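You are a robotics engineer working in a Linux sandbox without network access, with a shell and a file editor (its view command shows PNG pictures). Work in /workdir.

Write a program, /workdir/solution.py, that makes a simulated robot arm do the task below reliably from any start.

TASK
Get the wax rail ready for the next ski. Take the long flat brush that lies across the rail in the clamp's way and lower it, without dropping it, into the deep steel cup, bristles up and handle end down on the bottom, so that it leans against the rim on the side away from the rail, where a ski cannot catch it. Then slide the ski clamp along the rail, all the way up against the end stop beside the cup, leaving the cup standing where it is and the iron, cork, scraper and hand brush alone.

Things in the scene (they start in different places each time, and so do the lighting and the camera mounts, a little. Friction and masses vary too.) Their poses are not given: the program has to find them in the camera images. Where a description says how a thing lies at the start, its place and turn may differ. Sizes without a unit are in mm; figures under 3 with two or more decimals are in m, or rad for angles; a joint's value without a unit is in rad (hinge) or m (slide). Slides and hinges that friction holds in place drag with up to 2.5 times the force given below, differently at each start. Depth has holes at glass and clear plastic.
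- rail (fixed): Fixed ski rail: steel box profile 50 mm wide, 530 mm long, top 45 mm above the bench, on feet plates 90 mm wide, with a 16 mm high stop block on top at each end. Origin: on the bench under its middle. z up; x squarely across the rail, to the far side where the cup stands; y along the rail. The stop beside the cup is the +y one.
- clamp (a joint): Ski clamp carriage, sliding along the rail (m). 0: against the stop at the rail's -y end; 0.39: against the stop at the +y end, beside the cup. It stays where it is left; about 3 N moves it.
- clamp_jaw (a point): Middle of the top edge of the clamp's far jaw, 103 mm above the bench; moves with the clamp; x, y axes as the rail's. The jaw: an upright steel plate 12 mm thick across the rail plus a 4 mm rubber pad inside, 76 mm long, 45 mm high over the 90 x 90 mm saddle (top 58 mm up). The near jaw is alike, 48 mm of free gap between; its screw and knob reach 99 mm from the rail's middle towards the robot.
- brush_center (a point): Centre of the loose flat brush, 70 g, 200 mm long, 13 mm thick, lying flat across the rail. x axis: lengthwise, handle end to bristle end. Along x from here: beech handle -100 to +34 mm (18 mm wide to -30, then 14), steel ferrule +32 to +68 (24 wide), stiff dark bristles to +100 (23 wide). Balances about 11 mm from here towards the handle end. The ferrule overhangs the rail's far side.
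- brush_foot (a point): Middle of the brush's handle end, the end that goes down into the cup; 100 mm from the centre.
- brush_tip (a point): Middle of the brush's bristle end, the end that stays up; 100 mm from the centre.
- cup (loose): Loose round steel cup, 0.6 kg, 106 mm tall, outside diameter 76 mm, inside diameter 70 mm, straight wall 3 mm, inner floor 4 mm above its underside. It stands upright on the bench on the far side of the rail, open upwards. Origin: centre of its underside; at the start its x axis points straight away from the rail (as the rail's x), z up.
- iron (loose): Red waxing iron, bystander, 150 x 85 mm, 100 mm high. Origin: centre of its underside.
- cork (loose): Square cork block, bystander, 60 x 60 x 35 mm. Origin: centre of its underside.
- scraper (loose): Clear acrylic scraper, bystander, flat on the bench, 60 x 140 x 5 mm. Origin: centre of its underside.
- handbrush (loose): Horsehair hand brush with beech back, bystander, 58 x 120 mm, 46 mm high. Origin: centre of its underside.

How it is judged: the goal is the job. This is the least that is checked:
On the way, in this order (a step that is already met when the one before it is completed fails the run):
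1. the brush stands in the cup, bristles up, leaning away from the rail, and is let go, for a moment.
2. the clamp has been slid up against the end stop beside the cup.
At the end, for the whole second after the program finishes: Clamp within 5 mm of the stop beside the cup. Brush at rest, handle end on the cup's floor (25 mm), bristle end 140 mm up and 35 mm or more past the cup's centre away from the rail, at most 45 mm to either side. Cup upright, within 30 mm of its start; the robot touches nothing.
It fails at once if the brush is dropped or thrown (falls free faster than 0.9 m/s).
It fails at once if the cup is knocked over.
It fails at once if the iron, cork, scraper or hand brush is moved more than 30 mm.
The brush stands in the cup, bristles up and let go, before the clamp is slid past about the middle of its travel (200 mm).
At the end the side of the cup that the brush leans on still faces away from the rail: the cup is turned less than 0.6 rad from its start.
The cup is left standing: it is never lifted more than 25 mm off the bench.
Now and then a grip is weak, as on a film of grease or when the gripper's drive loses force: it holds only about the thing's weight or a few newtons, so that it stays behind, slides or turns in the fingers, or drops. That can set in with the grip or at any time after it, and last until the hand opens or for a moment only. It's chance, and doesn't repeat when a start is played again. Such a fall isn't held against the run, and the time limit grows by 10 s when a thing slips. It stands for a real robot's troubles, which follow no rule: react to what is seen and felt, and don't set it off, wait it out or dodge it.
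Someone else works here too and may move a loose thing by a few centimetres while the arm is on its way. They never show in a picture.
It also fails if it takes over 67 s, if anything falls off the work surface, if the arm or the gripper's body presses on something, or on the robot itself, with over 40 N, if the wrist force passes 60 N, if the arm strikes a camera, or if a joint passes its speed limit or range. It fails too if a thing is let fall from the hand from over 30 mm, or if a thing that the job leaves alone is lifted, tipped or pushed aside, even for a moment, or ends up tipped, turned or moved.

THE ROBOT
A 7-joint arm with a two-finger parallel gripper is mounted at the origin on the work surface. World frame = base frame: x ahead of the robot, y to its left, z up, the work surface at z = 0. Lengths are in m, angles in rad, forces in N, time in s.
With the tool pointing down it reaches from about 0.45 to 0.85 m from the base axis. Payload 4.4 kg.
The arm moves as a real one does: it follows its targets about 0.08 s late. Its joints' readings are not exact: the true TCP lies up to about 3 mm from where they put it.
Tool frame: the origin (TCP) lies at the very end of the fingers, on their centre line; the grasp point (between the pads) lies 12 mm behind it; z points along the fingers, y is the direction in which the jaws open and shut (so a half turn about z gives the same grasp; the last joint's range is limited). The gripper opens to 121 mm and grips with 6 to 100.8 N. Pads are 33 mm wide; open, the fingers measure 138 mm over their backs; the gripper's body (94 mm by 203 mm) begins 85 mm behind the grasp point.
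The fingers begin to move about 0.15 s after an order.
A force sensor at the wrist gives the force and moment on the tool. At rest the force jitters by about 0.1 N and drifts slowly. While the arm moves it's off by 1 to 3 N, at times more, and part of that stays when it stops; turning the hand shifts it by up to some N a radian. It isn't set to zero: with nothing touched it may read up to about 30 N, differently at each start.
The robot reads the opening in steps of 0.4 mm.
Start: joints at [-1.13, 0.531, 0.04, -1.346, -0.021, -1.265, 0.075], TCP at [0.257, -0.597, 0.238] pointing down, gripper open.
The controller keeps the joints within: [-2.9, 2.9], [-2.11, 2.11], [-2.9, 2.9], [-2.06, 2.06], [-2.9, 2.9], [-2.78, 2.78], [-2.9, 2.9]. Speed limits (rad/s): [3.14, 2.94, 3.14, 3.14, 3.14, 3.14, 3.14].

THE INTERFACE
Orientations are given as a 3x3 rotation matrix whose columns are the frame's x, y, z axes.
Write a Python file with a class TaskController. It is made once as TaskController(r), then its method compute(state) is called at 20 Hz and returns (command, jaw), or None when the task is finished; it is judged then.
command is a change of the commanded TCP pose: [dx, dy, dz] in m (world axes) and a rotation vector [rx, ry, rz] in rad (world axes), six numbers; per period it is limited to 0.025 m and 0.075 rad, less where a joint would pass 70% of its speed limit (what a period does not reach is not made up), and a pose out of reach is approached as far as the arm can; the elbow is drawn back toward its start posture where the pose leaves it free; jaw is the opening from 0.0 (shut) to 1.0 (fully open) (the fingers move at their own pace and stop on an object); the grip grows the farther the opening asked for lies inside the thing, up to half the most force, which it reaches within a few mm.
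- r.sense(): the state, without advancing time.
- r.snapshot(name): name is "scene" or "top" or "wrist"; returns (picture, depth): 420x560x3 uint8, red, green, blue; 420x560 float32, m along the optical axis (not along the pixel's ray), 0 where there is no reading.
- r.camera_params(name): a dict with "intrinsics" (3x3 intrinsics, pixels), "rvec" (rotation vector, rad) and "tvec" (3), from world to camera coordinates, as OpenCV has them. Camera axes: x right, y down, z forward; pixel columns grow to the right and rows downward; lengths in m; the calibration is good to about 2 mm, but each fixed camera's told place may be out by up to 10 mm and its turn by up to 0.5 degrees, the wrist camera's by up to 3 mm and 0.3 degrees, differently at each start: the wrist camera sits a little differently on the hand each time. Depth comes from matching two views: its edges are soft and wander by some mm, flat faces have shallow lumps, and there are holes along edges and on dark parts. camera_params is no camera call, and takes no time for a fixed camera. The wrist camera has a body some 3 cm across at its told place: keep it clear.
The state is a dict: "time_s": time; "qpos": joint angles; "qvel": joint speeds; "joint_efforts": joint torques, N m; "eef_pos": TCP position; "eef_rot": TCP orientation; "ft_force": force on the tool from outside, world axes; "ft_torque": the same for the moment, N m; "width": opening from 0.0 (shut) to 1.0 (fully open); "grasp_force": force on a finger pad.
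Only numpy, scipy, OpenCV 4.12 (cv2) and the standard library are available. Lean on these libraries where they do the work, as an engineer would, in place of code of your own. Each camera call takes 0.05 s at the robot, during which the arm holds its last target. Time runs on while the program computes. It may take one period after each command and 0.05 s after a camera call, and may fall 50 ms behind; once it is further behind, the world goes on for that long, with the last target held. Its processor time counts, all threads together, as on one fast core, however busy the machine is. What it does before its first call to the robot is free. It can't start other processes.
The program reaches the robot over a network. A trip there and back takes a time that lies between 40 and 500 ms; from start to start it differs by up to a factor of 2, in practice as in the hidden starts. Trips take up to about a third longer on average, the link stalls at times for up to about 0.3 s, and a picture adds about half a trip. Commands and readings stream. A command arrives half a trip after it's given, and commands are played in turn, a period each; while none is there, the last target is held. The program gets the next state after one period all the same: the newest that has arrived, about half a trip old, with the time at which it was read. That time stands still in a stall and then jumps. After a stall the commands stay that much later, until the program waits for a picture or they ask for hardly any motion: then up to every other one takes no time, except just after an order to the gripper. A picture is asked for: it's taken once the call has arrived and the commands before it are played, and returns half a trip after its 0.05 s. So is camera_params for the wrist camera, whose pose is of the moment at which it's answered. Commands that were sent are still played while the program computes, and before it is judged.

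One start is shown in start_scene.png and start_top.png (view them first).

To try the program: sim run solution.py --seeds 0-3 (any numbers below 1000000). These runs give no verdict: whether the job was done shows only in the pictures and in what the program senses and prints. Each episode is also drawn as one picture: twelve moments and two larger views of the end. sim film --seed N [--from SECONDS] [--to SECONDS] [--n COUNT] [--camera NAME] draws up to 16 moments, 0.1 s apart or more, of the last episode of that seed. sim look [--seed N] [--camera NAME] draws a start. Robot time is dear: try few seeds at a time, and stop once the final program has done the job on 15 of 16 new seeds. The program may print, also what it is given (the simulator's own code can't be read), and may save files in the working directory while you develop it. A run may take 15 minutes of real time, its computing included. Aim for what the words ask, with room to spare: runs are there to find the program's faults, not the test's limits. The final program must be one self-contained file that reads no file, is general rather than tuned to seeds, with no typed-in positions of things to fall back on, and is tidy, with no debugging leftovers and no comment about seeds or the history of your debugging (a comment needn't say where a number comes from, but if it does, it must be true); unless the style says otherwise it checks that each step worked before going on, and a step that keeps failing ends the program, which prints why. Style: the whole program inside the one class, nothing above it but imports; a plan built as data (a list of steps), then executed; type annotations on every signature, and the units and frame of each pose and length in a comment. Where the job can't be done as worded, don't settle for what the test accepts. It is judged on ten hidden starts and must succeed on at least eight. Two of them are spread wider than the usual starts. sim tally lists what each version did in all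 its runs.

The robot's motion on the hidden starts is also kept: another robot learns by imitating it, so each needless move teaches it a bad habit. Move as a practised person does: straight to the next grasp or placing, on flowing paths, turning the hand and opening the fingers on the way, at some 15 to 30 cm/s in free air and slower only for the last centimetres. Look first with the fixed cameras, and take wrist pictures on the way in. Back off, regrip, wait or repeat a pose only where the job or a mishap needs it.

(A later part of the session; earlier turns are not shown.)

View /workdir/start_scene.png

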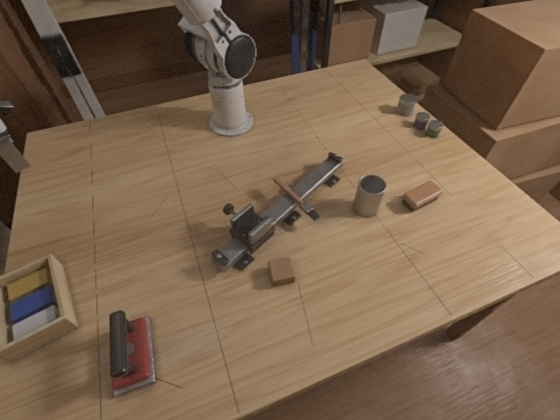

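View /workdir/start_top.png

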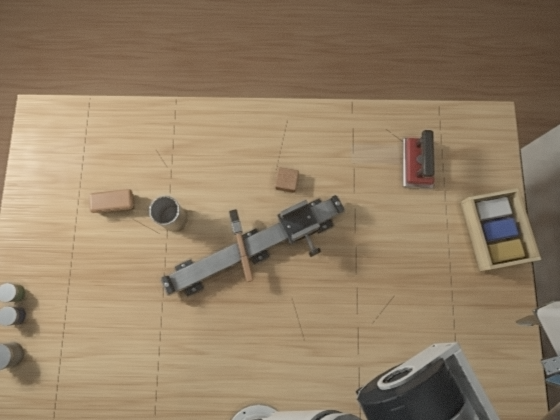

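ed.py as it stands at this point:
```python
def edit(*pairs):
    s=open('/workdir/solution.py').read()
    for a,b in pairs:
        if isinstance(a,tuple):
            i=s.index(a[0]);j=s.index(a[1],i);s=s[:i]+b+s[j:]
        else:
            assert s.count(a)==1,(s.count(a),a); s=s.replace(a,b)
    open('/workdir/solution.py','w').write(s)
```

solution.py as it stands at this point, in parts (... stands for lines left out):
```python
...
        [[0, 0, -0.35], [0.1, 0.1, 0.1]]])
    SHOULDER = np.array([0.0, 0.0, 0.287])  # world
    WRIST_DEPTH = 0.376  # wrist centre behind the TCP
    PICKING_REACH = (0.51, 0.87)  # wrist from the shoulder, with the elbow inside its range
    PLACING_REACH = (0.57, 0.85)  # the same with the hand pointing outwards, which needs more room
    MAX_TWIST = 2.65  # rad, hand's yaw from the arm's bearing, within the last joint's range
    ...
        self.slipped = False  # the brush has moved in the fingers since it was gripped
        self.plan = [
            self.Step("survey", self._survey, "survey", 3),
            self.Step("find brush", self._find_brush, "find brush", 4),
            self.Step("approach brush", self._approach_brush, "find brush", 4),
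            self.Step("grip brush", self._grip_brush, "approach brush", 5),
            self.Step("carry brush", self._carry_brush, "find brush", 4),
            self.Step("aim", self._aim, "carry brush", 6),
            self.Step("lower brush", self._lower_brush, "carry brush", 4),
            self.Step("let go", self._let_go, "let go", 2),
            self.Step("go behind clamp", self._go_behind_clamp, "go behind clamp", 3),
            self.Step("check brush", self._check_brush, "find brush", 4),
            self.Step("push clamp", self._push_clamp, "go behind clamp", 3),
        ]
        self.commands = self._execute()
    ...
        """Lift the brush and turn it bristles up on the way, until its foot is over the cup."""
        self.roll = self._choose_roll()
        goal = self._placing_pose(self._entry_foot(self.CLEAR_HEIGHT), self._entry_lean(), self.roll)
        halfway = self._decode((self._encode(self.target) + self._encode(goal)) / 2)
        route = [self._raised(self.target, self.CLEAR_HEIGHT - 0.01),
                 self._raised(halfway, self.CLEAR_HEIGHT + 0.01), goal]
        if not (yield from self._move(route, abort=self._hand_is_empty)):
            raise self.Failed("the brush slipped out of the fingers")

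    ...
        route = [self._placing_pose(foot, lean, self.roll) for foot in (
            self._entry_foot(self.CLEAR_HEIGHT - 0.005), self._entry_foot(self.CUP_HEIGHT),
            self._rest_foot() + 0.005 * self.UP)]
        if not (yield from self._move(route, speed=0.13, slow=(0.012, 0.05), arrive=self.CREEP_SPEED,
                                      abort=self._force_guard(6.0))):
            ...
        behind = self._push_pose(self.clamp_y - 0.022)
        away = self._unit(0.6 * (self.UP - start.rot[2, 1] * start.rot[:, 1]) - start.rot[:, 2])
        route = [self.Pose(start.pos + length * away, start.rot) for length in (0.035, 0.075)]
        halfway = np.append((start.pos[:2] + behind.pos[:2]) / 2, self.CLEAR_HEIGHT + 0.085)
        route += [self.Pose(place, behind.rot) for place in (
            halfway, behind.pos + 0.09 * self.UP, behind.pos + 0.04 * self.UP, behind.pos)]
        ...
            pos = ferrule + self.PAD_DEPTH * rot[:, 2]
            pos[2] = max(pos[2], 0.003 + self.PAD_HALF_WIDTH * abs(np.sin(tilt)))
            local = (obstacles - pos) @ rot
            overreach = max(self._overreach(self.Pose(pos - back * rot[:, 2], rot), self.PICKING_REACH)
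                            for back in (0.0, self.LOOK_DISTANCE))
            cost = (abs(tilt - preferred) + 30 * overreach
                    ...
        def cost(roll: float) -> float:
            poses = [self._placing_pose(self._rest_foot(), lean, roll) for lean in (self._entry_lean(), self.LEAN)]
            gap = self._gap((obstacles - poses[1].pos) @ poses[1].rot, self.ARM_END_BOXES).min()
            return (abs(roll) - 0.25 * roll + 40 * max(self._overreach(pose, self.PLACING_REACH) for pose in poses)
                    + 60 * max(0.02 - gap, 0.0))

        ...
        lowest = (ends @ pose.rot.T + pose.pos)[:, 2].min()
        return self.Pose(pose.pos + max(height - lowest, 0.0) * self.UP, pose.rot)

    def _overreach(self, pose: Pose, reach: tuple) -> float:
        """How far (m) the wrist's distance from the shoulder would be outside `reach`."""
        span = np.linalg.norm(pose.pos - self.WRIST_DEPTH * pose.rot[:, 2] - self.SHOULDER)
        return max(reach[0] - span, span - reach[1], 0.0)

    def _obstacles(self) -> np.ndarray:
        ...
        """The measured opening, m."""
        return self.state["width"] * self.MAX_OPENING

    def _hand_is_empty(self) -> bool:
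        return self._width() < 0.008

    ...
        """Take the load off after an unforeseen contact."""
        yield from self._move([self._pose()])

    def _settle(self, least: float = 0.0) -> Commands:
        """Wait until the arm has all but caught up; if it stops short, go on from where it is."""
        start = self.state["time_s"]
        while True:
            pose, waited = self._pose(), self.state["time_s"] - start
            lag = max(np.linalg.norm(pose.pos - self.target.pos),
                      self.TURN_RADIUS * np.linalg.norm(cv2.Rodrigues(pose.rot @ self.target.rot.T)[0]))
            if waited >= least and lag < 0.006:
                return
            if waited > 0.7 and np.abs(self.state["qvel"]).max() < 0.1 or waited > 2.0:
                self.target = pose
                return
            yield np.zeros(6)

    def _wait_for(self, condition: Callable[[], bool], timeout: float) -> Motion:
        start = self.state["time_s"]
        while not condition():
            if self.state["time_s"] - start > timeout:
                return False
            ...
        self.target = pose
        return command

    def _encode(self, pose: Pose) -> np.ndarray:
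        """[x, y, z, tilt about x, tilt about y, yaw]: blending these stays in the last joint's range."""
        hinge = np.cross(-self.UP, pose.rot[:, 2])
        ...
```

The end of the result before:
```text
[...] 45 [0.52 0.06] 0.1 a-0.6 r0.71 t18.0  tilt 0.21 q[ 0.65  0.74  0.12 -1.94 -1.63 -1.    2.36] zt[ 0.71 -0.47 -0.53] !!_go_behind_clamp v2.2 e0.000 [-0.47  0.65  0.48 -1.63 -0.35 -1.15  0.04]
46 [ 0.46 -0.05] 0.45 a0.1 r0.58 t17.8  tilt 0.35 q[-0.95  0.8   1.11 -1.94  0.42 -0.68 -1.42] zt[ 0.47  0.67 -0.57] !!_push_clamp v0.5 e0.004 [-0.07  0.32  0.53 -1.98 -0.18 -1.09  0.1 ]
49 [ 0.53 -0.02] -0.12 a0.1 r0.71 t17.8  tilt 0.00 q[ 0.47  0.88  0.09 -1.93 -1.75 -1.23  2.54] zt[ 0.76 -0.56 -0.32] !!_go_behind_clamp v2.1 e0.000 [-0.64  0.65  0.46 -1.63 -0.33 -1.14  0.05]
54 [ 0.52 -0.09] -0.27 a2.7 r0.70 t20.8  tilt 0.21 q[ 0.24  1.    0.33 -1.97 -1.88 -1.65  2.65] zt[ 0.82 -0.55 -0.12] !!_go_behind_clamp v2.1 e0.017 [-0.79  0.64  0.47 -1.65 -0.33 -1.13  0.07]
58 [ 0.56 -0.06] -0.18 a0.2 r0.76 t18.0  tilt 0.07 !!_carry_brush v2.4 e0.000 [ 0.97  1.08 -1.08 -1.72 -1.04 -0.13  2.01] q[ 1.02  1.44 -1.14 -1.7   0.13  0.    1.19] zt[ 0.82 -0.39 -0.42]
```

```bash
cd /workdir; export OMP_NUM_THREADS=1 OPENBLAS_NUM_THREADS=1; python3 - <<'E'
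from ed import edit
edit(
(("    PICKING_REACH =","    MAX_TWIST"),"    WRIST_REACH = (0.57, 0.87)  # from the shoulder, with the elbow inside its range\n"),
("self._overreach(pose, self.PLACING_REACH)","self._overreach(pose)"),
(", rot), self.PICKING_REACH)",", rot))"),
(("    def _overreach","        span ="),'''    def _overreach(self, pose: Pose) -> float:
        """How far (m) the wrist would be outside the range in which the elbow is at ease."""
'''),
("max(reach[0] - span, span - reach[1], 0.0)","max(self.WRIST_REACH[0] - span, span - self.WRIST_REACH[1], 0.0)"),
(("        halfway = np.append((start","        if not (yield"),'''        turned = self._blend(start, behind, 0.7).rot
        halfway = np.append((start.pos[:2] + behind.pos[:2]) / 2, self.CLEAR_HEIGHT + 0.085)
        route += [self.Pose(halfway, turned)]
        route += [self.Pose(behind.pos + height * self.UP, behind.rot) for height in (0.09, 0.04, 0.0)]
'''),
("self._decode((self._encode(self.target) + self._encode(goal)) / 2)","self._blend(self.target, goal, 0.5)"),
("    def _encode(",'''    def _blend(self, first: Pose, second: Pose, share: float) -> Pose:
        return self._decode((1 - share) * self._encode(first) + share * self._encode(second))

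    def _encode('''),
(("    def _settle(","    def _wait_for"),'''    def _settle(self, least: float = 0.0) -> Commands:
        """Wait, for `least` s or more, until the arm has all but caught up with the commands.

        What the controller has dropped at a joint's limit is made up, once.
        """
        goal = self.target
        yield from self._wait_for(lambda_never, least)
        for last_try in (False, True):
            yield from self._wait_for(self._has_arrived, 0.8)
            if self._has_arrived():
                return
            yield from self._wait_for(self._is_at_rest, 1.5)
            self.target = self._pose()
            if not last_try:
                yield from self._move([goal])

'''.replace("        yield from self._wait_for(lambda_never, least)\n","        for _ in range(round(least / self.PERIOD)):\n            yield np.zeros(6)\n")),
("    def _hand_is_empty(",'''    def _has_arrived(self) -> bool:
        pose = self._pose()
        turn = np.linalg.norm(cv2.Rodrigues(pose.rot @ self.target.rot.T)[0])
        return bool(max(np.linalg.norm(pose.pos - self.target.pos), self.TURN_RADIUS * turn) < 0.006)

    def _is_at_rest(self) -> bool:
        return bool(np.abs(self.state["qvel"]).max() < 0.1)

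    def _hand_is_empty('''),
)
E
python3 ksim.py 0 | grep '!!';echo; python3 ksim.py 1 | grep '!!' | cut -c1-250
cat > devtail.py <<'E'

import pickle as _pk, os as _os, time as _t
_Base=TaskController
np.set_printoptions(precision=3,suppress=True,linewidth=200)
class _Rec:
    def __init__(s,r): s.r=r; s.pics=[]; s.par={}
    def sense(s):
        st=s.r.sense()
        if s.pics and len(s.pics[-1])==3: s.pics[-1].append(st)
        return st
    def camera_params(s,n): s.par[n]=s.r.camera_params(n); return s.par[n]
    def snapshot(s,n):
        a=s.r.snapshot(n); s.pics.append([n,a[0],a[1]]); return a
class TaskController(_Base):
    def __init__(s,r):
        super().__init__(_Rec(r)); s.log=[]; s.cur=''
        s.plan=[p._replace(action=s._w(p)) for p in s.plan]
    def _w(s,p):
        def g():
            s.cur=p.name; f0=s.state['ft_force']; n=len(s.log)
            try: yield from p.action() or ()
            finally:
                pk=max([np.linalg.norm(l[1]['ft_force']-f0) for l in s.log[n:]]+[0]); x=''
                r=lambda v:(1e3*s._in_rail(v)).round(1)
                if p.name=='survey': x=f'rail {s.rail_origin[:2]} yaw {np.arctan2(s.rail_axes[1,0],s.rail_axes[0,0]):.2f} clamp {s.clamp_y:.3f} cup {r(s.cup)}'
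                if p.name in('find brush','approach brush') and s.brush: x=f'c {r(s.brush.foot+.1*s.brush.axis)} ax {s.brush.axis@s.rail_axes} cup {r(s.cup)} al {s.aligned} o {s.rail_origin[:2]}'
                if p.name=='grip brush': x=f'w {s._width():.4f} gf {s.state["grasp_force"]:.0f} {s.hold}'
                if p.name=='aim': x=f'roll {s.roll:.1f} cup {r(s.cup)} q {s.state["qpos"].round(1)}'
                if p.name=='lower brush' and s.hold: x=f'foot {r(s._held_foot())} meas {r(s._pose().pos+s._pose().rot@s.hold.foot)} f {(s.state["ft_force"]-f0)@s.rail_axes}'
                if p.name=='push clamp': x=f'clamp {s.clamp_y:.4f} maxy {max(s._in_rail(l[1]["eef_pos"])[1] for l in s.log[n:]):.4f}'
                print(f"  [{s.state['time_s']:.1f}] {p.name} F{pk:.1f} {x}")
        return g
    def _locate_held_brush(s):
        b=super()._locate_held_brush()
        print('     held',b and ((b.foot-s.hold.foot)*1e3).round(1),b and round(float(np.cross(b.axis,s.hold.axis)[1]),3)); return b
    def _brush_is_stowed(s,b):
        v=super()._brush_is_stowed(b)
        if b.axis[2]>.5: print('     stowed',v,((b.foot-s.cup)@s.rail_axes*1e3).round(),((b.foot+.2*b.axis-s.cup)@s.rail_axes*1e3).round(),'cup',(1e3*s._in_rail(s.cup)).round(1))
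        return v
    def compute(s,st):
        c=super().compute(st); s.log.append((s.cur,st,tuple(s.target),s.opening))
        if c is None:
            _pk.dump((s.log,s.robot.pics[:32],s.robot.par),open(f'/workdir/logs/{len(_os.listdir("/workdir/logs")):03d}.pkl','wb'))
        return c
E
mkdir -p logs; cat solution.py devtail.py > dev.py; sim run dev.py --seeds 1-3
```

```text
20 [ 0.51 -0.08] -0.21 a-0.4 r0.69 t16.7  tilt 0.28 q[ 0.3   0.71  0.08 -1.96 -1.61 -0.89  2.31] zt[ 0.67 -0.46 -0.58] !!_go_behind_clamp v2.5 e0.000 [-0.73  0.65  0.41 -1.63 -0.3  -1.13 -0.01]
22 [ 0.48 -0.09] -0.12 a0.1 r0.67 t16.8  tilt 0.49 q[ 0.38  0.6   0.04 -1.96 -1.34 -0.66  1.98] zt[ 0.57 -0.34 -0.75] !!_go_behind_clamp v2.1 e0.000 [-0.69  0.63  0.35 -1.66 -0.29 -1.1  -0.12]
25 [ 0.45 -0.06] -0.33 a-0.1 r0.64 t16.9  tilt 0.28 q[ 0.42  0.73  0.07 -1.92 -1.33 -1.07  2.3 ] zt[ 0.62 -0.54 -0.56] !!_go_behind_clamp v2.2 e0.000 [-0.73  0.53  0.27 -1.84 -0.2  -1.   -0.02]
29 [0.52 0.  ] -0.45 a-0.5 r0.71 t16.7  tilt 0.28 q[ 0.31  0.68  0.07 -1.97 -1.65 -0.79  2.39] zt[ 0.76 -0.19 -0.62] !!_go_behind_clamp v2.5 e0.000 [-0.67  0.52  0.36 -1.86 -0.18 -1.    0.22]
33 [0.52 0.09] -0.03 a0.1 r0.73 t17.4  tilt 0.35 q[ 0.31  0.64  0.31 -1.99 -1.76 -0.75  2.24] zt[ 0.71 -0.19 -0.67] !!_go_behind_clamp v2.5 e0.000 [-0.55  0.63  0.53 -1.7  -0.34 -1.12  0.15]
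35 [0.51 0.1 ] -0.15 a-0.2 r0.71 t17.0  tilt 0.28 q[ 0.4   0.68  0.26 -1.99 -1.66 -0.94  2.34] zt[ 0.74 -0.28 -0.61] !!_go_behind_clamp v2.3 e0.000 [-0.48  0.56  0.5  -1.82 -0.27 -1.05  0.29]
36 [0.5  0.09] -0.31 a-0.3 r0.73 t17.2  tilt 0.28 q[ 0.32  0.67  0.26 -1.98 -1.76 -0.83  2.39] zt[ 0.77 -0.1  -0.63] !!_go_behind_clamp v2.4 e0.000 [-0.58  0.5   0.46 -1.91 -0.22 -0.99  0.31]
38 [0.48 0.05] 0.01 a0.2 r0.68 t17.0  tilt 0.49 q[ 0.4   0.57  0.12 -1.99 -1.45 -0.6   1.99] zt[ 0.59 -0.26 -0.76] !!_go_behind_clamp v2.3 e0.000 [-0.52  0.59  0.43 -1.75 -0.3  -1.07  0.04]
46 [ 0.46 -0.05] 0.45 a0.5 r0.58 t16.8  tilt 0.35 q[-0.93  0.81  1.12 -1.94  0.4  -0.65 -1.4 ] zt[ 0.47  0.67 -0.57] !!_push_clamp v0.5 e0.004 [-0.07  0.32  0.53 -1.98 -0.18 -1.09  0.1 ]
49 [ 0.53 -0.02] -0.12 a0.0 r0.71 t16.9  tilt 0.28 q[ 0.21  0.68  0.26 -2.01 -1.76 -0.91  2.32] zt[ 0.71 -0.37 -0.6 ] !!_go_behind_clamp v2.6 e0.000 [-0.67  0.65  0.5  -1.64 -0.35 -1.14  0.08]
52 [0.52 0.  ] 0.15 a0.1 r0.70 t17.6  tilt 0.49 q[ 0.45  0.58  0.1  -1.98 -1.52 -0.53  1.96] zt[ 0.59 -0.26 -0.76] !!_go_behind_clamp v2.2 e0.000 [-0.57  0.74  0.46 -1.47 -0.39 -1.22 -0.16]

3 [0.48 0.07] -0.41 a1.5 r0.70 t18.3  tilt 0.07 q[ 0.4   0.8   0.33 -1.96 -1.65 -1.3   2.54] zt[ 0.85 -0.29 -0.44] !!_go_behind_clamp v2.2 e0.000 [-0.59  0.45  0.42 -2.   -0.17 -0.93  0.33]
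4 [0.52 0.1 ] 0.49 a2.3 r0.67 t20.4  tilt 0.28 q[ 0.75  1.13  0.35 -1.92 -1.84 -1.9   2.62] zt[ 0.59 -0.81  0.05] !!_go_behind_clamp v2.4 e0.043 [-0.38  0.78  0.57 -1.4  -0.49 -1.28 -0.2 ]
11 [0.51 0.02] -0.37 a2.8 r0.74 t20.4  tilt 0.14 q[ 0.16  0.76  0.52 -2.   -1.82 -1.22  2.46] zt[ 0.84 -0.2  -0.51] !!_go_behind_clamp v2.3 e0.013 [-0.74  0.54  0.49 -1.86 -0.27 -1.02  0.23]
13 [0.56 0.07] 0.41 a2.6 r0.70 t18.9  !!_approach_brush v0.7 e0.044 [ 0.11  0.54  0.58 -1.93 -1.07 -0.86 -1.21] tilt 0.49 q[-0.54  0.66  1.06 -1.95  0.11 -0.32 -0.71] zt[ 0.49  0.5  -0.72]
18 [ 0.54 -0.05] -0.08 a-0.2 r0.74 t17.6  tilt 0.21 !!_carry_brush v2.1 e0.000 [ 0.8   0.69 -0.54 -1.75 -1.26 -0.5   1.91] q[ 0.36  0.72  0.1  -1.97 -1.84 -0.87  2.41] zt[ 0.75 -0.38 -0.54] !!_go_behind_clamp v2.7 e0.000 [-0.7   0.72  0.47 -1.49 -0.3
21 [0.53 0.05] 0.32 a2.9 r0.69 t19.5  !!_approach_brush v0.7 e0.003 [-0.35  0.44  0.89 -2.02 -0.8  -0.8  -1.76] tilt 0.28 q[-0.82  0.94  1.32 -2.02  0.08 -0.25 -0.92] zt[ 0.51  0.69 -0.52]
24 [0.5  0.02] -0.15 a1.5 r0.71 t18.6  tilt 0.07 q[ 0.43  0.83  0.3  -1.93 -1.69 -1.3   2.47] zt[ 0.78 -0.48 -0.41] !!_go_behind_clamp v2.2 e0.000 [-0.64  0.59  0.47 -1.76 -0.3  -1.07  0.12]
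30 [ 0.51 -0.09] -0.25 a-0.6 r0.72 t17.3  tilt 0.21 q[ 0.62  0.81 -0.32 -1.89 -1.59 -0.66  2.42] zt[ 0.75 -0.38 -0.54] !!_go_behind_clamp v2.6 e0.000 [-0.68  0.64  0.31 -1.64 -0.24 -1.1  -0.03]
31 [0.46 0.04] 0.45 a3.0 r0.60 t21.3  tilt 0.35 !!_carry_brush v1.6 e0.021 [ 0.83  0.94  0.17 -1.97 -1.64 -1.89  2.52] q[ 0.82  1.2   0.2  -1.92 -1.6  -1.94  2.73] zt[ 0.45 -0.88  0.18] !!_go_behind_clamp v2.4 e0.061 [-0.38  0.67  0.39 -1.6  -0.37 -1
32 [ 0.52 -0.03] -0.33 a2.1 r0.75 t19.0  !!_approach_brush v0.6 e0.020 [-0.14  0.49  0.6  -2.01 -1.   -0.96 -0.97] tilt 0.49 q[ 0.46  0.66 -0.25 -1.84 -1.23 -0.24  1.79] zt[ 0.63 -0.   -0.78]
34 [ 0.56 -0.06] -0.5 a0.1 r0.79 t17.4  tilt 0.07 !!_carry_brush v2.1 e0.000 [ 0.88  1.09 -1.07 -1.66 -0.68 -0.07  1.74] q[ 0.92  1.38 -1.1  -1.64  0.27  0.02  1.07] zt[ 0.89 -0.1  -0.45]
38 [0.48 0.05] 0.01 a-0.4 r0.68 t17.3  tilt 0.28 q[ 0.53  0.68  0.16 -2.   -1.58 -0.97  2.32] zt[ 0.67 -0.46 -0.58] !!_go_behind_clamp v2.4 e0.000 [-0.53  0.58  0.45 -1.76 -0.31 -1.07  0.05]
39 [ 0.52 -0.08] 0.03 a2.8 r0.69 t20.8  tilt 0.28 q[ 0.38  1.08  0.34 -1.96 -1.9  -1.81  2.65] zt[ 0.72 -0.69 -0.01] !!_go_behind_clamp v2.6 e0.060 [-0.68  0.73  0.44 -1.47 -0.38 -1.22 -0.17]
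40 [0.54 0.1 ] 0.27 a0.6 r0.73 t18.6  tilt 0.14 !!_carry_brush v2.3 e0.000 [ 0.95  0.63 -0.2  -1.82 -1.5  -0.81  2.1 ] q[ 0.54  0.77  0.38 -2.01 -1.85 -1.19  2.42] zt[ 0.75 -0.47 -0.47] !!_go_behind_clamp v2.4 e0.012 [-0.47  0.76  0.6  -1.46 -0.47 -1
44 [ 0.48 -0.02] -0.37 a1.1 r0.70 t17.9  tilt 0.00 q[ 0.4   0.85  0.23 -1.94 -1.69 -1.31  2.57] zt[ 0.85 -0.39 -0.36] !!_go_behind_clamp v2.3 e0.001 [-0.67  0.51  0.41 -1.88 -0.21 -1.    0.22]
45 [0.52 0.06] 0.1 a-0.6 r0.71 t17.8  tilt 0.21 q[ 0.65  0.74  0.12 -1.94 -1.63 -1.    2.36] zt[ 0.71 -0.47 -0.53] !!_go_behind_clamp v2.4 e0.000 [-0.47  0.65  0.48 -1.63 -0.35 -1.15  0.04]
46 [ 0.46 -0.05] 0.45 a0.1 r0.58 t17.5  tilt 0.35 q[-0.95  0.8   1.11 -1.94  0.42 -0.68 -1.42] zt[ 0.47  0.67 -0.57] !!_push_clamp v0.5 e0.004 [-0.07  0.32  0.53 -1.98 -0.18 -1.09  0.1 ]
49 [ 0.53 -0.02] -0.12 a0.1 r0.71 t17.5  tilt 0.00 q[ 0.47  0.88  0.09 -1.93 -1.75 -1.23  2.54] zt[ 0.76 -0.56 -0.32] !!_go_behind_clamp v2.3 e0.000 [-0.64  0.65  0.47 -1.63 -0.33 -1.14  0.06]
54 [ 0.52 -0.09] -0.27 a2.7 r0.70 t20.4  tilt 0.21 q[ 0.24  1.    0.33 -1.97 -1.88 -1.65  2.65] zt[ 0.82 -0.55 -0.12] !!_go_behind_clamp v2.4 e0.040 [-0.77  0.64  0.44 -1.64 -0.31 -1.13  0.05]
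58 [ 0.56 -0.06] -0.18 a0.2 r0.76 t17.7  tilt 0.07 !!_carry_brush v2.4 e0.000 [ 0.97  1.08 -1.08 -1.72 -1.04 -0.13  2.01] q[ 1.02  1.44 -1.14 -1.7   0.13  0.    1.19] zt[ 0.82 -0.39 -0.42]
seed 1: ran (18.64 s, 0.22 s of it while the program computed)
  peaks (forces smoothed over 0.04 s; joint_speed as a share of its limit): {'wrist_N': 18.37, 'joint_speed': 0.61}
  printed:
      [0.3] survey F0.0 rail [0.461 0.058] yaw -0.25 clamp -0.173 cup [154.5 172.4   0. ]
      [0.3] find brush F0.0 c [15.8 40.  48.4] ax [1.    0.026 0.   ] cup [154.5 172.4   0. ] al False o [0.461 0.058]
      [3.8] approach brush F4.8 c [16.6 37.7 50.9] ax [0.999 0.04  0.   ] cup [154.8 171.5   0. ] al True o [0.461 0.064]
      [5.4] grip brush F1.8 w 0.0236 gf 50 Brush(foot=array([-0.146,  0.   ,  0.03 ]), axis=array([ 0.961, -0.   , -0.276]))
      [7.3] carry brush F3.9 
         held [-0.   0.  -3.1] 0.005
      [7.5] aim F0.0 roll -0.3 cup [155. 172.   0.] q [ 1.   0.7 -0.5 -1.7 -0.9 -0.7  1.8]
         held [ 0.2  0.  -3. ] 0.004
      [9.5] lower brush F2.4 foot [136.  172.    2.4] meas [136.9 171.5   3.7] f [0.459 1.332 8.045]
      [9.8] let go F6.8 
      [12.8] go behind clamp F2.8 
         stowed True [-46.  -2.  11.] [ 73.  -1. 172.] cup [155.6 172.    0. ]
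      [13.0] check brush F0.0 
      [17.3] push clamp F19.2 clamp 0.1961 maxy 0.1450
    17.3 s, done: brush in the cup, clamp at the stop.
seed 2: ran (18.37 s)
  peaks (forces smoothed over 0.04 s; joint_speed as a share of its limit): {'wrist_N': 13.77, 'joint_speed': 0.41}
  printed:
      [0.4] survey F0.0 rail [ 0.476 -0.046] yaw -0.09 clamp 0.000 cup [-478.4    4.2    0. ]
    0.4 s, survey: the clamp is not in sight
      [0.7] survey F0.0 rail [ 0.48  -0.045] yaw -0.09 clamp -0.162 cup [168.2 152.8   0. ]
      [0.7] find brush F0.0 c [10.6 -4.  48.5] ax [ 0.983 -0.182  0.   ] cup [168.2 152.8   0. ] al False o [ 0.48  -0.045]
      [3.7] approach brush F2.3 c [15.8 -6.  50.8] ax [ 0.988 -0.154  0.   ] cup [168.  153.2   0. ] al True o [ 0.478 -0.04 ]
      [5.3] grip brush F1.6 w 0.0236 gf 50 Brush(foot=array([-0.123, -0.   ,  0.077]), axis=array([ 0.808,  0.   , -0.589]))
      [7.2] carry brush F3.3 
         held [-1.7  0.  -1.9] 0.0
      [7.4] aim F0.0 roll -0.2 cup [168.6 153.    0. ] q [ 0.5  0.4 -0.2 -1.7 -0.5 -0.7  0.9]
         held [-2.1  0.  -2.3] 0.005
      [9.4] lower brush F1.5 foot [149.6 153.    2.4] meas [151.  152.5   3.9] f [-1.007  0.01  12.474]
      [9.8] let go F7.0 
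      [12.6] go behind clamp F2.8 
         stowed True [-27.   2.   5.] [ 71.  -2. 179.] cup [168.3 153.5   0. ]
      [13.1] check brush F0.7 
      [17.0] push clamp F14.2 clamp 0.1973 maxy 0.1430
    17.0 s, done: brush in the cup, clamp at the stop.
seed 3: ran (18.37 s, 0.11 s of it while the program computed)
  peaks (forces smoothed over 0.04 s; joint_speed as a share of its limit): {'wrist_N': 25.28, 'joint_speed': 0.4}
  printed:
      [0.2] survey F0.0 rail [ 0.468 -0.084] yaw 0.15 clamp -0.188 cup [156.6 143.9   0. ]
      [0.2] find brush F0.0 c [ 8.9 14.5 48.9] ax [0.993 0.122 0.   ] cup [156.6 143.9   0. ] al False o [ 0.468 -0.084]
      [3.2] approach brush F1.8 c [15.2 14.5 50.9] ax [0.992 0.126 0.   ] cup [157.1 143.5   0. ] al True o [ 0.463 -0.081]
      [4.8] grip brush F1.7 w 0.0236 gf 50 Brush(foot=array([-0.146,  0.   ,  0.03 ]), axis=array([ 0.961,  0.   , -0.276]))
      [6.8] carry brush F3.1 
         held [-0.6  0.  -3.7] 0.007
      [7.1] aim F0.0 roll 1.0 cup [156.5 144.1   0. ] q [-0.7  0.6  0.5 -1.7  0.9 -1.1 -1.7]
         held [-0.4  0.  -3.7] 0.007
      [8.9] lower brush F1.8 foot [137.5 144.1   4.8] meas [138.  145.5   6.7] f [-0.161  0.163 11.004]
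      [9.3] let go F9.9 
      [12.2] go behind clamp F3.1 
         stowed True [-39.   4.  13.] [ 69.   2. 181.] cup [155.9 143.6   0. ]
      [12.5] check brush F0.0 
      [17.0] push clamp F26.3 clamp 0.1976 maxy 0.1446
    17.0 s, done: brush in the cup, clamp at the stop.
seed 1 drawn, picture: /workdir/pics/film_12_1.png
seed 2 drawn, picture: /workdir/pics/film_12_2.png
seed 3 drawn, picture: /workdir/pics/film_12_3.png
3 run
```

View /workdir/pics/film_12_3.png

```bash
cd /workdir; sim tally; cat > lg.py <<'E'
import pickle,sys,numpy as np
np.set_printoptions(precision=1,suppress=True,linewidth=200)
log,pics,par=pickle.load(open(f'logs/{int(sys.argv[1]):03d}.pkl','rb'))
for i,(n,st,t,o) in enumerate(log):
    if any(k in n for k in sys.argv[2:]): print(i,n,round(st['time_s'],2),st['eef_pos']*1e3,(t[0]-st['eef_pos'])*1e3,st['ft_force']-log[0][1]['ft_force'],round(st['width']*121,1),round(st['grasp_force'],1),(st['ft_torque']-log[0][1]['ft_torque'])*100)
E
python3 lg.py 2 push lower let
```

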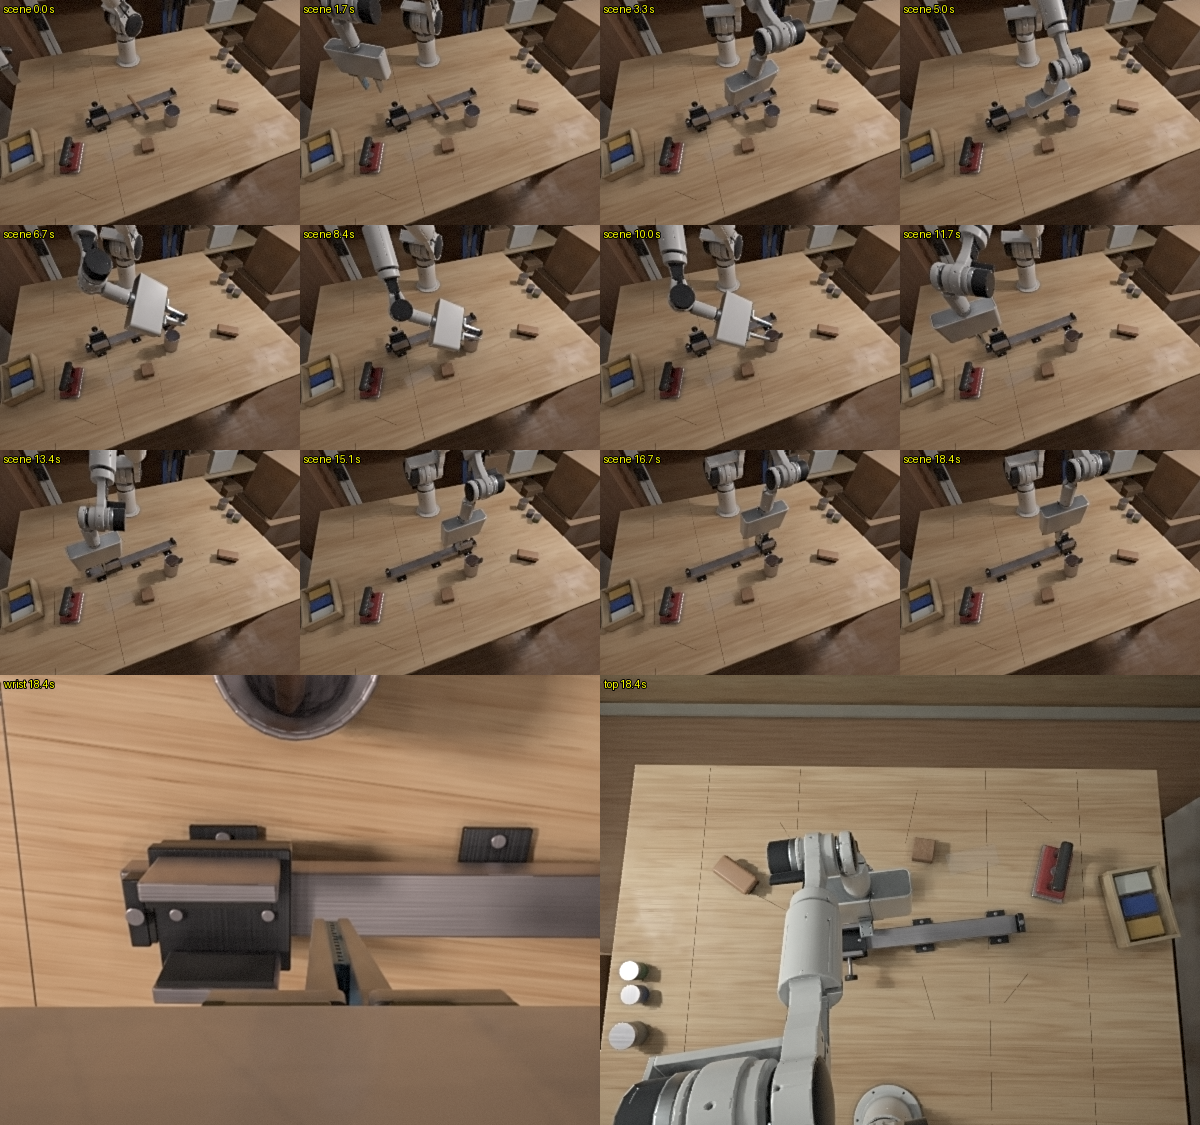

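```text
version 1, grab.py: 8 runs, on seeds 0-7; peak wrist force 0 N, highest fall 0 mm, largest shift of a thing to be left alone 0 mm
version 2, ex.py: 1 runs, on seeds 0; peak wrist force 31 N, highest fall 0 mm, largest shift of a thing to be left alone 0 mm
version 3, dev.py: 3 runs, on seeds 1-3; peak wrist force 25 N, highest fall 1 mm, largest shift of a thing to be left alone 0 mm
The program as it stands hasn't run.
124 lower brush 7.17 [720.3  88.8 266.4] [ 3.8  0.6 -2.5] [ 0.5  0.8 -0.3] 23.6 50.3 [64.4 92.8 -0.7]
125 lower brush 7.47 [723.9  89.6 265.7] [ 0.4 -0.3 -4.1] [-0.2 -0.  -0.4] 23.6 50.3 [58.7 97.1 -2.9]
126 lower brush 7.53 [724.   89.2 265.5] [ 0.5 -0.  -7.8] [ 0.  -0.4 -0. ] 23.6 50.3 [53.  95.5 -7.1]
127 lower brush 7.58 [724.2  89.2 265. ] [  0.3  -0.1 -12.6] [-0.   0.2  0.5] 23.6 50.3 [59.6 97.4 -3.4]
128 lower brush 7.62 [724.6  89.  263.6] [ -0.1   0.2 -17.7] [ 0.1 -0.   0.5] 23.6 50.3 [58.1 92.6 -4.4]
129 lower brush 7.67 [724.8  88.6 261.5] [ -1.1   0.6 -22.1] [0.3 0.1 0.7] 23.6 50.3 [59.3 90.7 -3.7]
130 lower brush 7.72 [725.1  88.2 256.5] [ -2.3   1.1 -23.7] [-0.1 -0.4  0.2] 23.6 50.3 [55.8 91.6 -3.7]
131 lower brush 7.78 [725.   88.  250.4] [ -3.3   1.3 -24.1] [-0.1  0.4  0.1] 23.6 50.3 [57.7 90.  -4. ]
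132 lower brush 7.83 [724.4  88.  243.2] [ -3.7   1.5 -23.3] [-0.3 -0.6  0.2] 23.6 50.3 [59.7 93.8 -3.6]
133 lower brush 7.88 [723.2  88.  235.7] [ -3.8   1.6 -22.4] [-0.3 -0.4 -0.5] 23.6 50.3 [60.8 99.6 -3.6]
134 lower brush 7.92 [722.   88.2 228.7] [ -3.7   1.5 -21.8] [-0.4 -0.1 -0.3] 23.6 50.3 [60.5 98.2 -4.5]
135 lower brush 7.97 [720.8  88.4 222. ] [ -3.7   1.4 -21.6] [-0.4  0.  -0.2] 23.6 50.3 [ 59.2 100.   -4.3]
136 lower brush 8.03 [719.7  88.5 215.6] [ -3.8   1.4 -21.6] [-0.2  0.1 -0. ] 23.6 50.3 [59.3 98.4 -3.5]
137 lower brush 8.07 [718.6  88.7 209.2] [ -3.9   1.3 -21.7] [-0.4  0.3  0.3] 23.6 50.3 [60.4 97.9 -3.3]
138 lower brush 8.12 [717.4  88.9 202.8] [ -3.9   1.3 -21.7] [0.2 0.3 0.4] 23.6 50.3 [59.4 98.3 -5. ]
139 lower brush 8.18 [716.2  89.  196.4] [ -4.    1.3 -21.8] [-0.  -0.1 -0.2] 23.6 50.3 [59.8 98.3 -3. ]
140 lower brush 8.22 [714.9  89.1 190. ] [ -4.    1.2 -21.8] [-0.3 -0.2 -0.2] 23.6 50.3 [61.1 96.6 -5.5]
141 lower brush 8.28 [713.7  89.2 183.5] [ -4.    1.3 -21.7] [-0.4  0.  -0.4] 23.6 50.3 [58.  97.5 -2.5]
142 lower brush 8.32 [712.4  89.4 177.1] [ -3.8   1.2 -20.4] [-0.1  0.2 -0.4] 23.6 50.3 [61.5 97.6 -3.4]
143 lower brush 8.38 [711.2  89.5 170.7] [ -3.2   1.2 -17.5] [-0.2  0.2 -0.6] 23.6 50.3 [58.  97.2 -3.3]
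144 lower brush 8.43 [709.9  89.6 164.3] [ -2.5   1.1 -13.7] [ 0.5 -0.4 -0.7] 23.6 50.3 [60.3 99.  -1.5]
145 lower brush 8.47 [708.5  89.6 158.2] [ -1.6   1.2 -10.2] [ 0.6 -0.5 -0.9] 23.6 50.3 [ 63.2 103.1  -5.7]
146 lower brush 8.53 [707.4  89.5 153.4] [-1.   1.3 -7.8] [ 0.1 -0.2 -1.6] 23.6 50.3 [ 61.  105.1  -4.6]
147 lower brush 8.57 [706.8  89.6 150.1] [-0.9  1.2 -6.9] [-0.1 -0.3 -1.7] 23.6 50.3 [ 61.5 102.4  -3.9]
148 lower brush 8.62 [706.6  90.1 148. ] [-1.   0.8 -6.4] [-0.  -0.  -0.9] 23.6 50.3 [62.  99.2 -0.7]
149 lower brush 8.68 [706.5  90.5 146.3] [-0.9  0.4 -5.4] [ 0.3  0.4 -0.2] 23.6 50.3 [62.1 96.4 -3.6]
150 lower brush 8.72 [706.3  90.7 144.5] [-0.7  0.1 -4.5] [ 0.7  0.1 -1. ] 23.6 50.3 [60.  96.  -3.3]
151 lower brush 8.78 [705.9  90.7 142.7] [-0.3  0.1 -3.4] [-0.1 -0.1 -0.8] 23.6 50.3 [ 60.6 100.9  -3.6]
152 lower brush 8.82 [705.5  90.6 141.3] [ 0.1  0.2 -2.8] [-0.2 -0.2 -0.8] 23.6 50.3 [ 58.5 101.6  -6.5]
153 lower brush 8.88 [705.5  90.7 140.4] [ 0.1  0.2 -2.8] [ 0.2  0.1 -0.5] 23.6 50.3 [59.6 97.3 -4.3]
154 lower brush 8.93 [705.5  90.8 139.7] [ 0.1  0.  -2.9] [ 0.   0.2 -0.4] 23.6 50.3 [59.9 96.1 -5.6]
155 lower brush 8.97 [705.5  90.8 139.1] [ 0.1  0.  -3. ] [ 0.1  0.1 -0.3] 23.6 50.3 [60.3 98.2 -3.8]
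156 lower brush 9.03 [705.5  90.8 138.3] [ 0.1  0.1 -3.1] [-0.2 -0.1 -0.4] 23.6 50.3 [59.  98.4 -3.3]
157 lower brush 9.07 [705.5  90.8 137.5] [ 0.1  0.1 -3.1] [-0.2  0.1 -0.3] 23.6 50.3 [60.2 98.6 -5.2]
158 lower brush 9.12 [705.5  90.7 136.6] [ 0.1  0.2 -3. ] [ 0.2 -0.1 -0.5] 23.6 50.3 [60.1 98.5 -3.8]
159 lower brush 9.18 [705.4  90.7 135.8] [ 0.2  0.2 -2.9] [ 0.1  0.1 -0.6] 23.6 50.3 [58.2 97.9 -5. ]
160 lower brush 9.22 [705.4  90.7 134.9] [ 0.2  0.2 -2.9] [ 0.2 -0.  -0.4] 23.6 50.3 [58.2 92.5 -4.8]
161 let go 9.28 [705.7  90.7 134.3] [-0.1  0.2 -2.3] [ 0.8 -0.2  5.1] 23.6 50.3 [28.5 38.  -3.4]
162 let go 9.46 [706.6  90.2 133.6] [-1.   0.7 -1.6] [-1.3  0.5 12.1] 23.6 50.3 [23.7 63.9 -8. ]
163 let go 9.51 [706.6  90.3 133.6] [-1.   0.6 -1.6] [-1.2  0.  12. ] 23.6 50.3 [14.7 60.8 -8.5]
164 let go 9.56 [706.6  90.3 133.7] [-0.9  0.5 -1.7] [-1.3 -0.1 11. ] 23.6 50.3 [ 9.7 69.3 -7.7]
165 let go 9.61 [706.5  90.3 133.7] [-0.9  0.6 -1.7] [-1.3  0.1 10.6] 23.6 50.3 [18.  69.  -7.9]
166 let go 9.62 [706.5  90.3 133.8] [-0.9  0.6 -1.7] [ 0.6 -1.2  7.5] 24.0 13.8 [-21.9  25.5  -7. ]
167 let go 9.62 [706.5  90.3 133.8] [-0.9  0.6 -1.7] [ 0.6 -1.2  7.5] 24.0 13.8 [-21.9  25.5  -7. ]
227 push clamp 12.71 [ 485.8 -274.5   83. ] [ 0.   0.2 -5. ] [ 0.2 -0.2 -0.3] 0.4 0.0 [27.8 -1.9 -7.9]
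228 push clamp 13.12 [ 485.8 -275.    78.1] [ 0.1  2.8 -0.1] [0.1 0.2 0.2] 0.4 0.0 [27.   2.  -9.1]
229 push clamp 13.18 [ 485.8 -275.    78.2] [ 0.5  6.4 -0.2] [ 0.1 -0.2  0.2] 0.4 0.0 [25.1 -0.8 -9.8]
230 push clamp 13.22 [ 485.7 -274.9   78.1] [ 1.  10.1 -0.1] [ 0.1 -0.4  0.1] 0.4 0.0 [ 22.4   2.1 -10.1]
231 push clamp 13.28 [ 485.5 -274.    78. ] [ 1.5 13.1 -0. ] [ 0.  -0.5  0.2] 0.4 0.0 [17.6  1.8 -6.5]
232 push clamp 13.32 [ 485.3 -271.7   78. ] [ 2.  14.7  0. ] [-0.  -0.5 -0.2] 0.4 0.0 [19.1  2.5 -6.8]
233 push clamp 13.38 [ 485.5 -268.1   78. ] [ 2.2 15.   0. ] [ 0.2 -0.6 -0.4] 0.4 0.0 [22.9  2.9 -9.1]
234 push clamp 13.43 [ 486.  -263.7   78. ] [ 2.1 15.4 -0. ] [-0.1 -0.2 -0. ] 0.4 0.0 [27.5  1.6 -9.8]
235 push clamp 13.47 [ 486.7 -259.2   78.1] [ 2.  17.1 -0.1] [ 0.4  0.1 -0. ] 0.4 0.0 [29.6 -0.8 -8.5]
236 push clamp 13.53 [ 487.3 -254.8   78.2] [ 2.1 20.4 -0.2] [ 0.3  0.1 -0. ] 0.4 0.0 [26.6  2.  -9.4]
237 push clamp 13.57 [ 487.8 -250.3   78.2] [ 2.4 25.1 -0.2] [-0.1 -0.9 -0.3] 0.4 0.0 [23.1  3.1 -7.3]
238 push clamp 13.62 [ 488.3 -245.3   78.2] [ 2.9 30.1 -0.2] [-1.2 -4.7  2.1] 0.4 1.3 [-39.1  18.3   5.9]
239 push clamp 13.68 [ 489.  -239.3   78.2] [ 3.1 34.1 -0.2] [ 1.3 -7.6 -1.1] 0.4 2.7 [-114.8  -20.9   17.9]
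240 push clamp 13.72 [ 490.  -231.5   78.2] [ 3.  36.2 -0.2] [ 1.2 -5.5 -2.6] 0.4 2.4 [-89.6 -39.8  10.9]
241 push clamp 13.78 [ 491.  -222.9   78.2] [ 2.9 37.6 -0.2] [ 2.1 -6.2 -2.7] 0.4 2.5 [-103.1  -53.7   13.6]
242 push clamp 13.82 [ 492.1 -213.3   78.2] [ 2.7 38.  -0.2] [ 2.4 -6.8 -3.4] 0.4 2.5 [-103.7  -68.8   12.9]
243 push clamp 13.87 [ 493.2 -204.9   78.2] [ 2.6 39.5 -0.2] [ 2.7 -5.9 -4.5] 0.4 2.5 [-98.8 -80.8  10.9]
244 push clamp 13.93 [ 494.6 -192.8   78.3] [ 2.1 37.4 -0.3] [ 3.2 -4.9 -2.1] 0.4 2.5 [-94.4 -85.1  10.7]
245 push clamp 13.97 [ 495.7 -182.7   78.4] [ 1.9 37.2 -0.4] [ 3.4 -5.1 -2. ] 0.4 2.5 [-95.6 -86.4   9.8]
246 push clamp 14.03 [ 496.8 -172.6   78.4] [ 1.7 37.1 -0.4] [ 3.4 -5.7 -2.3] 0.4 2.5 [-95.6 -90.3   8.8]
247 push clamp 14.07 [ 497.8 -162.7   78.5] [ 1.5 37.1 -0.5] [ 4.6 -5.7 -1.6] 0.4 2.5 [-95.5 -95.6   9.5]
248 push clamp 14.12 [ 498.9 -152.7   78.5] [ 1.4 37.1 -0.5] [ 4.7 -5.5 -1.5] 0.4 2.5 [-98.3 -98.    9.3]
249 push clamp 14.18 [ 500.  -142.8   78.6] [ 1.2 37.2 -0.6] [ 4.7 -5.6 -0.8] 0.4 2.5 [ -97.2 -102.1    7.2]
250 push clamp 14.22 [ 500.8 -134.5   78.6] [ 1.3 38.8 -0.6] [ 4.  -5.7 -1.3] 0.4 2.5 [ -97.8 -103.7    8.7]
251 push clamp 14.28 [ 502.  -122.9   78.7] [ 1.1 37.2 -0.7] [ 4.4 -5.5 -0.9] 0.4 2.6 [ -98.  -103.8    8. ]
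252 push clamp 14.32 [ 502.9 -113.    78.7] [ 1.  37.2 -0.7] [ 5.3 -5.3 -1. ] 0.4 2.6 [ -95.3 -105.6    8.2]
253 push clamp 14.38 [ 503.9 -103.    78.7] [ 1.  37.2 -0.7] [ 5.5 -6.  -0.8] 0.4 2.6 [ -96.8 -105.5    8.1]
254 push clamp 14.43 [504.8 -93.1  78.7] [ 1.  37.2 -0.7] [ 5.2 -6.2  0.1] 0.4 2.6 [ -96.6 -105.6    8. ]
255 push clamp 14.47 [505.7 -83.1  78.8] [ 0.9 37.3 -0.8] [ 4.5 -5.9  0.2] 0.4 2.6 [ -97.2 -106.7    7.4]
256 push clamp 14.53 [506.7 -73.1  78.8] [ 0.9 37.3 -0.8] [ 4.  -6.  -0.4] 0.4 2.6 [ -95.  -104.7    6.6]
257 push clamp 14.57 [507.6 -63.2  78.8] [ 0.9 37.3 -0.8] [ 4.2 -5.3  0.3] 0.4 2.6 [ -96.5 -106.1    6.6]
258 push clamp 14.62 [508.5 -53.2  78.8] [ 0.9 37.3 -0.8] [ 4.5 -5.3  0.8] 0.4 2.6 [ -96.9 -104.4    5.8]
259 push clamp 14.68 [509.5 -43.3  78.8] [ 0.8 37.3 -0.8] [ 5.4 -5.1  1.3] 0.4 2.6 [ -95.3 -107.     7.3]
260 push clamp 14.72 [510.3 -33.3  78.7] [ 0.9 37.3 -0.7] [ 4.8 -5.3  2.4] 0.4 2.6 [-94.6 -98.5   7. ]
261 push clamp 14.78 [511.  -23.4  78.5] [ 1.1 37.3 -0.5] [ 4.3 -5.3  2.6] 0.4 2.6 [-93.6 -95.8   4.4]
262 push clamp 14.82 [511.9 -13.5  78.5] [ 1.2 37.4 -0.5] [ 4.7 -5.5 -0.4] 0.4 2.6 [ -98.7 -107.1    6.6]
263 push clamp 14.88 [512.7  -3.5  78.6] [ 1.3 37.3 -0.6] [ 4.3 -5.7 -1.5] 0.4 2.5 [ -97.1 -100.5    6.2]
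264 push clamp 14.93 [513.4   6.5  78.8] [ 1.5 37.3 -0.8] [ 3.2 -5.3 -0.9] 0.4 2.5 [-98.3 -98.    5.6]
265 push clamp 14.97 [514.2  14.8  78.8] [ 1.6 38.9 -0.8] [ 3.4 -6.2 -0.4] 0.4 2.5 [ -98.1 -101.9    5.5]
266 push clamp 15.03 [515.3  26.4  78.9] [ 1.3 36.1 -0.9] [ 4.1 -6.2 -0.4] 0.4 2.5 [ -97.2 -103.7    6.3]
267 push clamp 15.07 [516.3  36.4  78.9] [ 1.  33.4 -0.9] [ 4.8 -6.  -0.1] 0.4 2.6 [ -97.7 -103.4    5.1]
268 push clamp 15.12 [517.2  46.3  78.9] [ 0.6 29.3 -0.9] [ 4.8 -4.9  0.6] 0.4 2.5 [ -93.3 -104.1    2.2]
269 push clamp 15.18 [518.1  55.9  78.9] [ 0.1 24.  -0.9] [ 4.1 -3.8  0.4] 0.4 2.4 [ -81.4 -100.8    3.1]
270 push clamp 15.22 [518.8  64.5  78.9] [-0.3 18.3 -0.9] [ 4.7 -3.5  0.9] 0.4 2.2 [-68.6 -91.1  -0.4]
271 push clamp 15.28 [519.2  71.7  78.8] [-0.5 13.6 -0.8] [ 3.4 -3.3  1. ] 0.4 2.1 [-60.2 -85.5  -0.1]
272 push clamp 15.32 [519.5  77.2  78.8] [-0.6 10.6 -0.8] [ 3.6 -2.9  1.5] 0.4 2.0 [-56.9 -80.3   0.8]
273 push clamp 15.38 [519.8  81.   78.7] [-0.6  9.2 -0.7] [ 3.5 -2.9  1.2] 0.4 2.0 [-57.2 -78.2  -1.2]
274 push clamp 15.43 [520.   83.6  78.7] [-0.6  9.1 -0.7] [ 3.9 -3.9  0.8] 0.4 2.0 [-65.3 -81.8  -0.5]
275 push clamp 15.47 [520.2  85.7  78.8] [-0.6  9.5 -0.8] [ 3.4 -4.8  0.6] 0.4 2.1 [-73.3 -81.4   1.4]
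276 push clamp 15.52 [520.4  87.4  78.8] [-0.7  9.4 -0.8] [ 3.7 -4.8  0.1] 0.4 2.1 [-75.1 -85.    1.8]
277 push clamp 15.57 [520.7  89.9  78.8] [-0.9  7.6 -0.8] [ 3.8 -4.6  0.1] 0.4 2.1 [-76.9 -86.2   2.1]
278 push clamp 15.62 [521.   92.2  78.8] [-1.1  6.1 -0.8] [ 4.2 -4.6  0.2] 0.4 2.1 [-72.3 -91.5  -0.8]
279 push clamp 15.68 [521.2  94.4  78.8] [-1.3  4.7 -0.8] [ 4.6 -3.6  0.3] 0.4 2.0 [-65.  -92.1   0.2]
280 push clamp 15.72 [521.3  96.   78.8] [-1.3  3.9 -0.8] [ 3.9 -3.7  0.6] 0.4 1.9 [-59.8 -77.1   0.6]
281 push clamp 15.78 [521.2  96.9  78.8] [-1.1  3.8 -0.8] [ 3.7 -4.   0.5] 0.4 2.0 [-65.8 -79.5  -0.8]
282 push clamp 15.82 [521.3  97.5  78.7] [-1.1  4.  -0.7] [ 3.7 -4.2  0.4] 0.4 2.0 [-70.4 -80.6   1.6]
283 push clamp 15.88 [521.3  98.2  78.8] [-1.1  4.1 -0.8] [ 3.6 -4.2  0.3] 0.4 2.0 [-70.1 -82.    0.3]
284 push clamp 15.93 [521.4  99.   78.8] [-1.1  4.1 -0.8] [ 4.  -4.2  0.4] 0.4 2.0 [-69.9 -82.3   0.5]
285 push clamp 15.97 [521.5  99.6  78.8] [-1.2  4.3 -0.8] [ 4.7 -9.1  0.2] 0.4 4.6 [-181.1  -92.7   18.8]
286 push clamp 16.02 [521.5  99.6  78.8] [-1.2  3.6 -0.8] [  4.2 -11.    0.4] 0.4 5.1 [-212.5  -89.6   24.2]
287 push clamp 16.07 [521.5  99.6  78.8] [-1.4  1.4 -0.5] [  4.1 -12.6   0.5] 0.4 6.1 [-254.4  -89.2   31.6]
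288 push clamp 16.12 [521.5  99.6  78.8] [-1.7 -2.   0.5] [  4.  -13.7   0.4] 0.4 6.7 [-280.5  -88.2   37.3]
289 push clamp 16.18 [521.5  99.6  78.8] [-2.1 -6.2  3.2] [  3.5 -10.8   1.1] 0.4 5.1 [-209.4  -76.6   25.1]
290 push clamp 16.23 [521.5  99.5  78.8] [ -2.5 -10.3   8.2] [ 3.2 -7.2  0.8] 0.4 3.6 [-134.7  -69.9   12.8]
291 push clamp 16.27 [521.2  99.3  79. ] [ -2.4 -13.6  15.2] [ 0.9  0.4 -0.6] 0.4 0.1 [ 31.  -11.2 -10.6]
292 push clamp 16.32 [519.6  97.8  80.2] [ -1.1 -14.8  22.9] [ 0.2  1.2 -1.1] 0.4 0.0 [ 38.2   0.2 -10.7]
293 push clamp 16.38 [518.2  94.6  83.4] [  0.1 -13.4  29.3] [ 0.9  0.6 -1.2] 0.4 0.0 [33.2 -8.4 -9.8]
294 push clamp 16.43 [516.9  90.5  88.9] [  1.3 -10.5  33.1] [-0.3  0.2 -2. ] 0.4 0.0 [28.2  1.7 -9.2]
295 push clamp 16.48 [516.4  86.5  96.9] [ 1.8 -7.  33.1] [-0.4 -1.  -1.9] 0.4 0.0 [20.7  1.9 -7.3]
296 push clamp 16.52 [516.6  83.4 106.5] [ 1.5 -4.2 29.9] [ 0.2 -1.5 -0.7] 0.4 0.0 [18.7  1.8 -8. ]
297 push clamp 16.57 [517.   81.8 115. ] [ 1.1 -2.7 26.5] [ 0.1 -1.5  0.3] 0.4 0.0 [20.6  2.1 -8.8]
298 push clamp 16.62 [517.5  80.7 126. ] [ 0.6 -1.7 19.1] [-0.1  0.1  0.7] 0.4 0.0 [23.9  4.4 -8.1]
299 push clamp 16.68 [517.9  80.4 133.9] [ 0.2 -1.4 13.3] [-0.5  0.   0.9] 0.4 0.0 [27.6  4.7 -8.5]
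300 push clamp 16.73 [518.   80.2 140.1] [ 0.1 -1.2  7.9] [-0.6 -0.4  1. ] 0.4 0.0 [29.   4.5 -9.4]
301 push clamp 16.77 [518.1  80.1 144.5] [-0.  -1.1  3.5] [-0.5 -0.1  1. ] 0.4 0.0 [28.2  4.3 -9.6]
```

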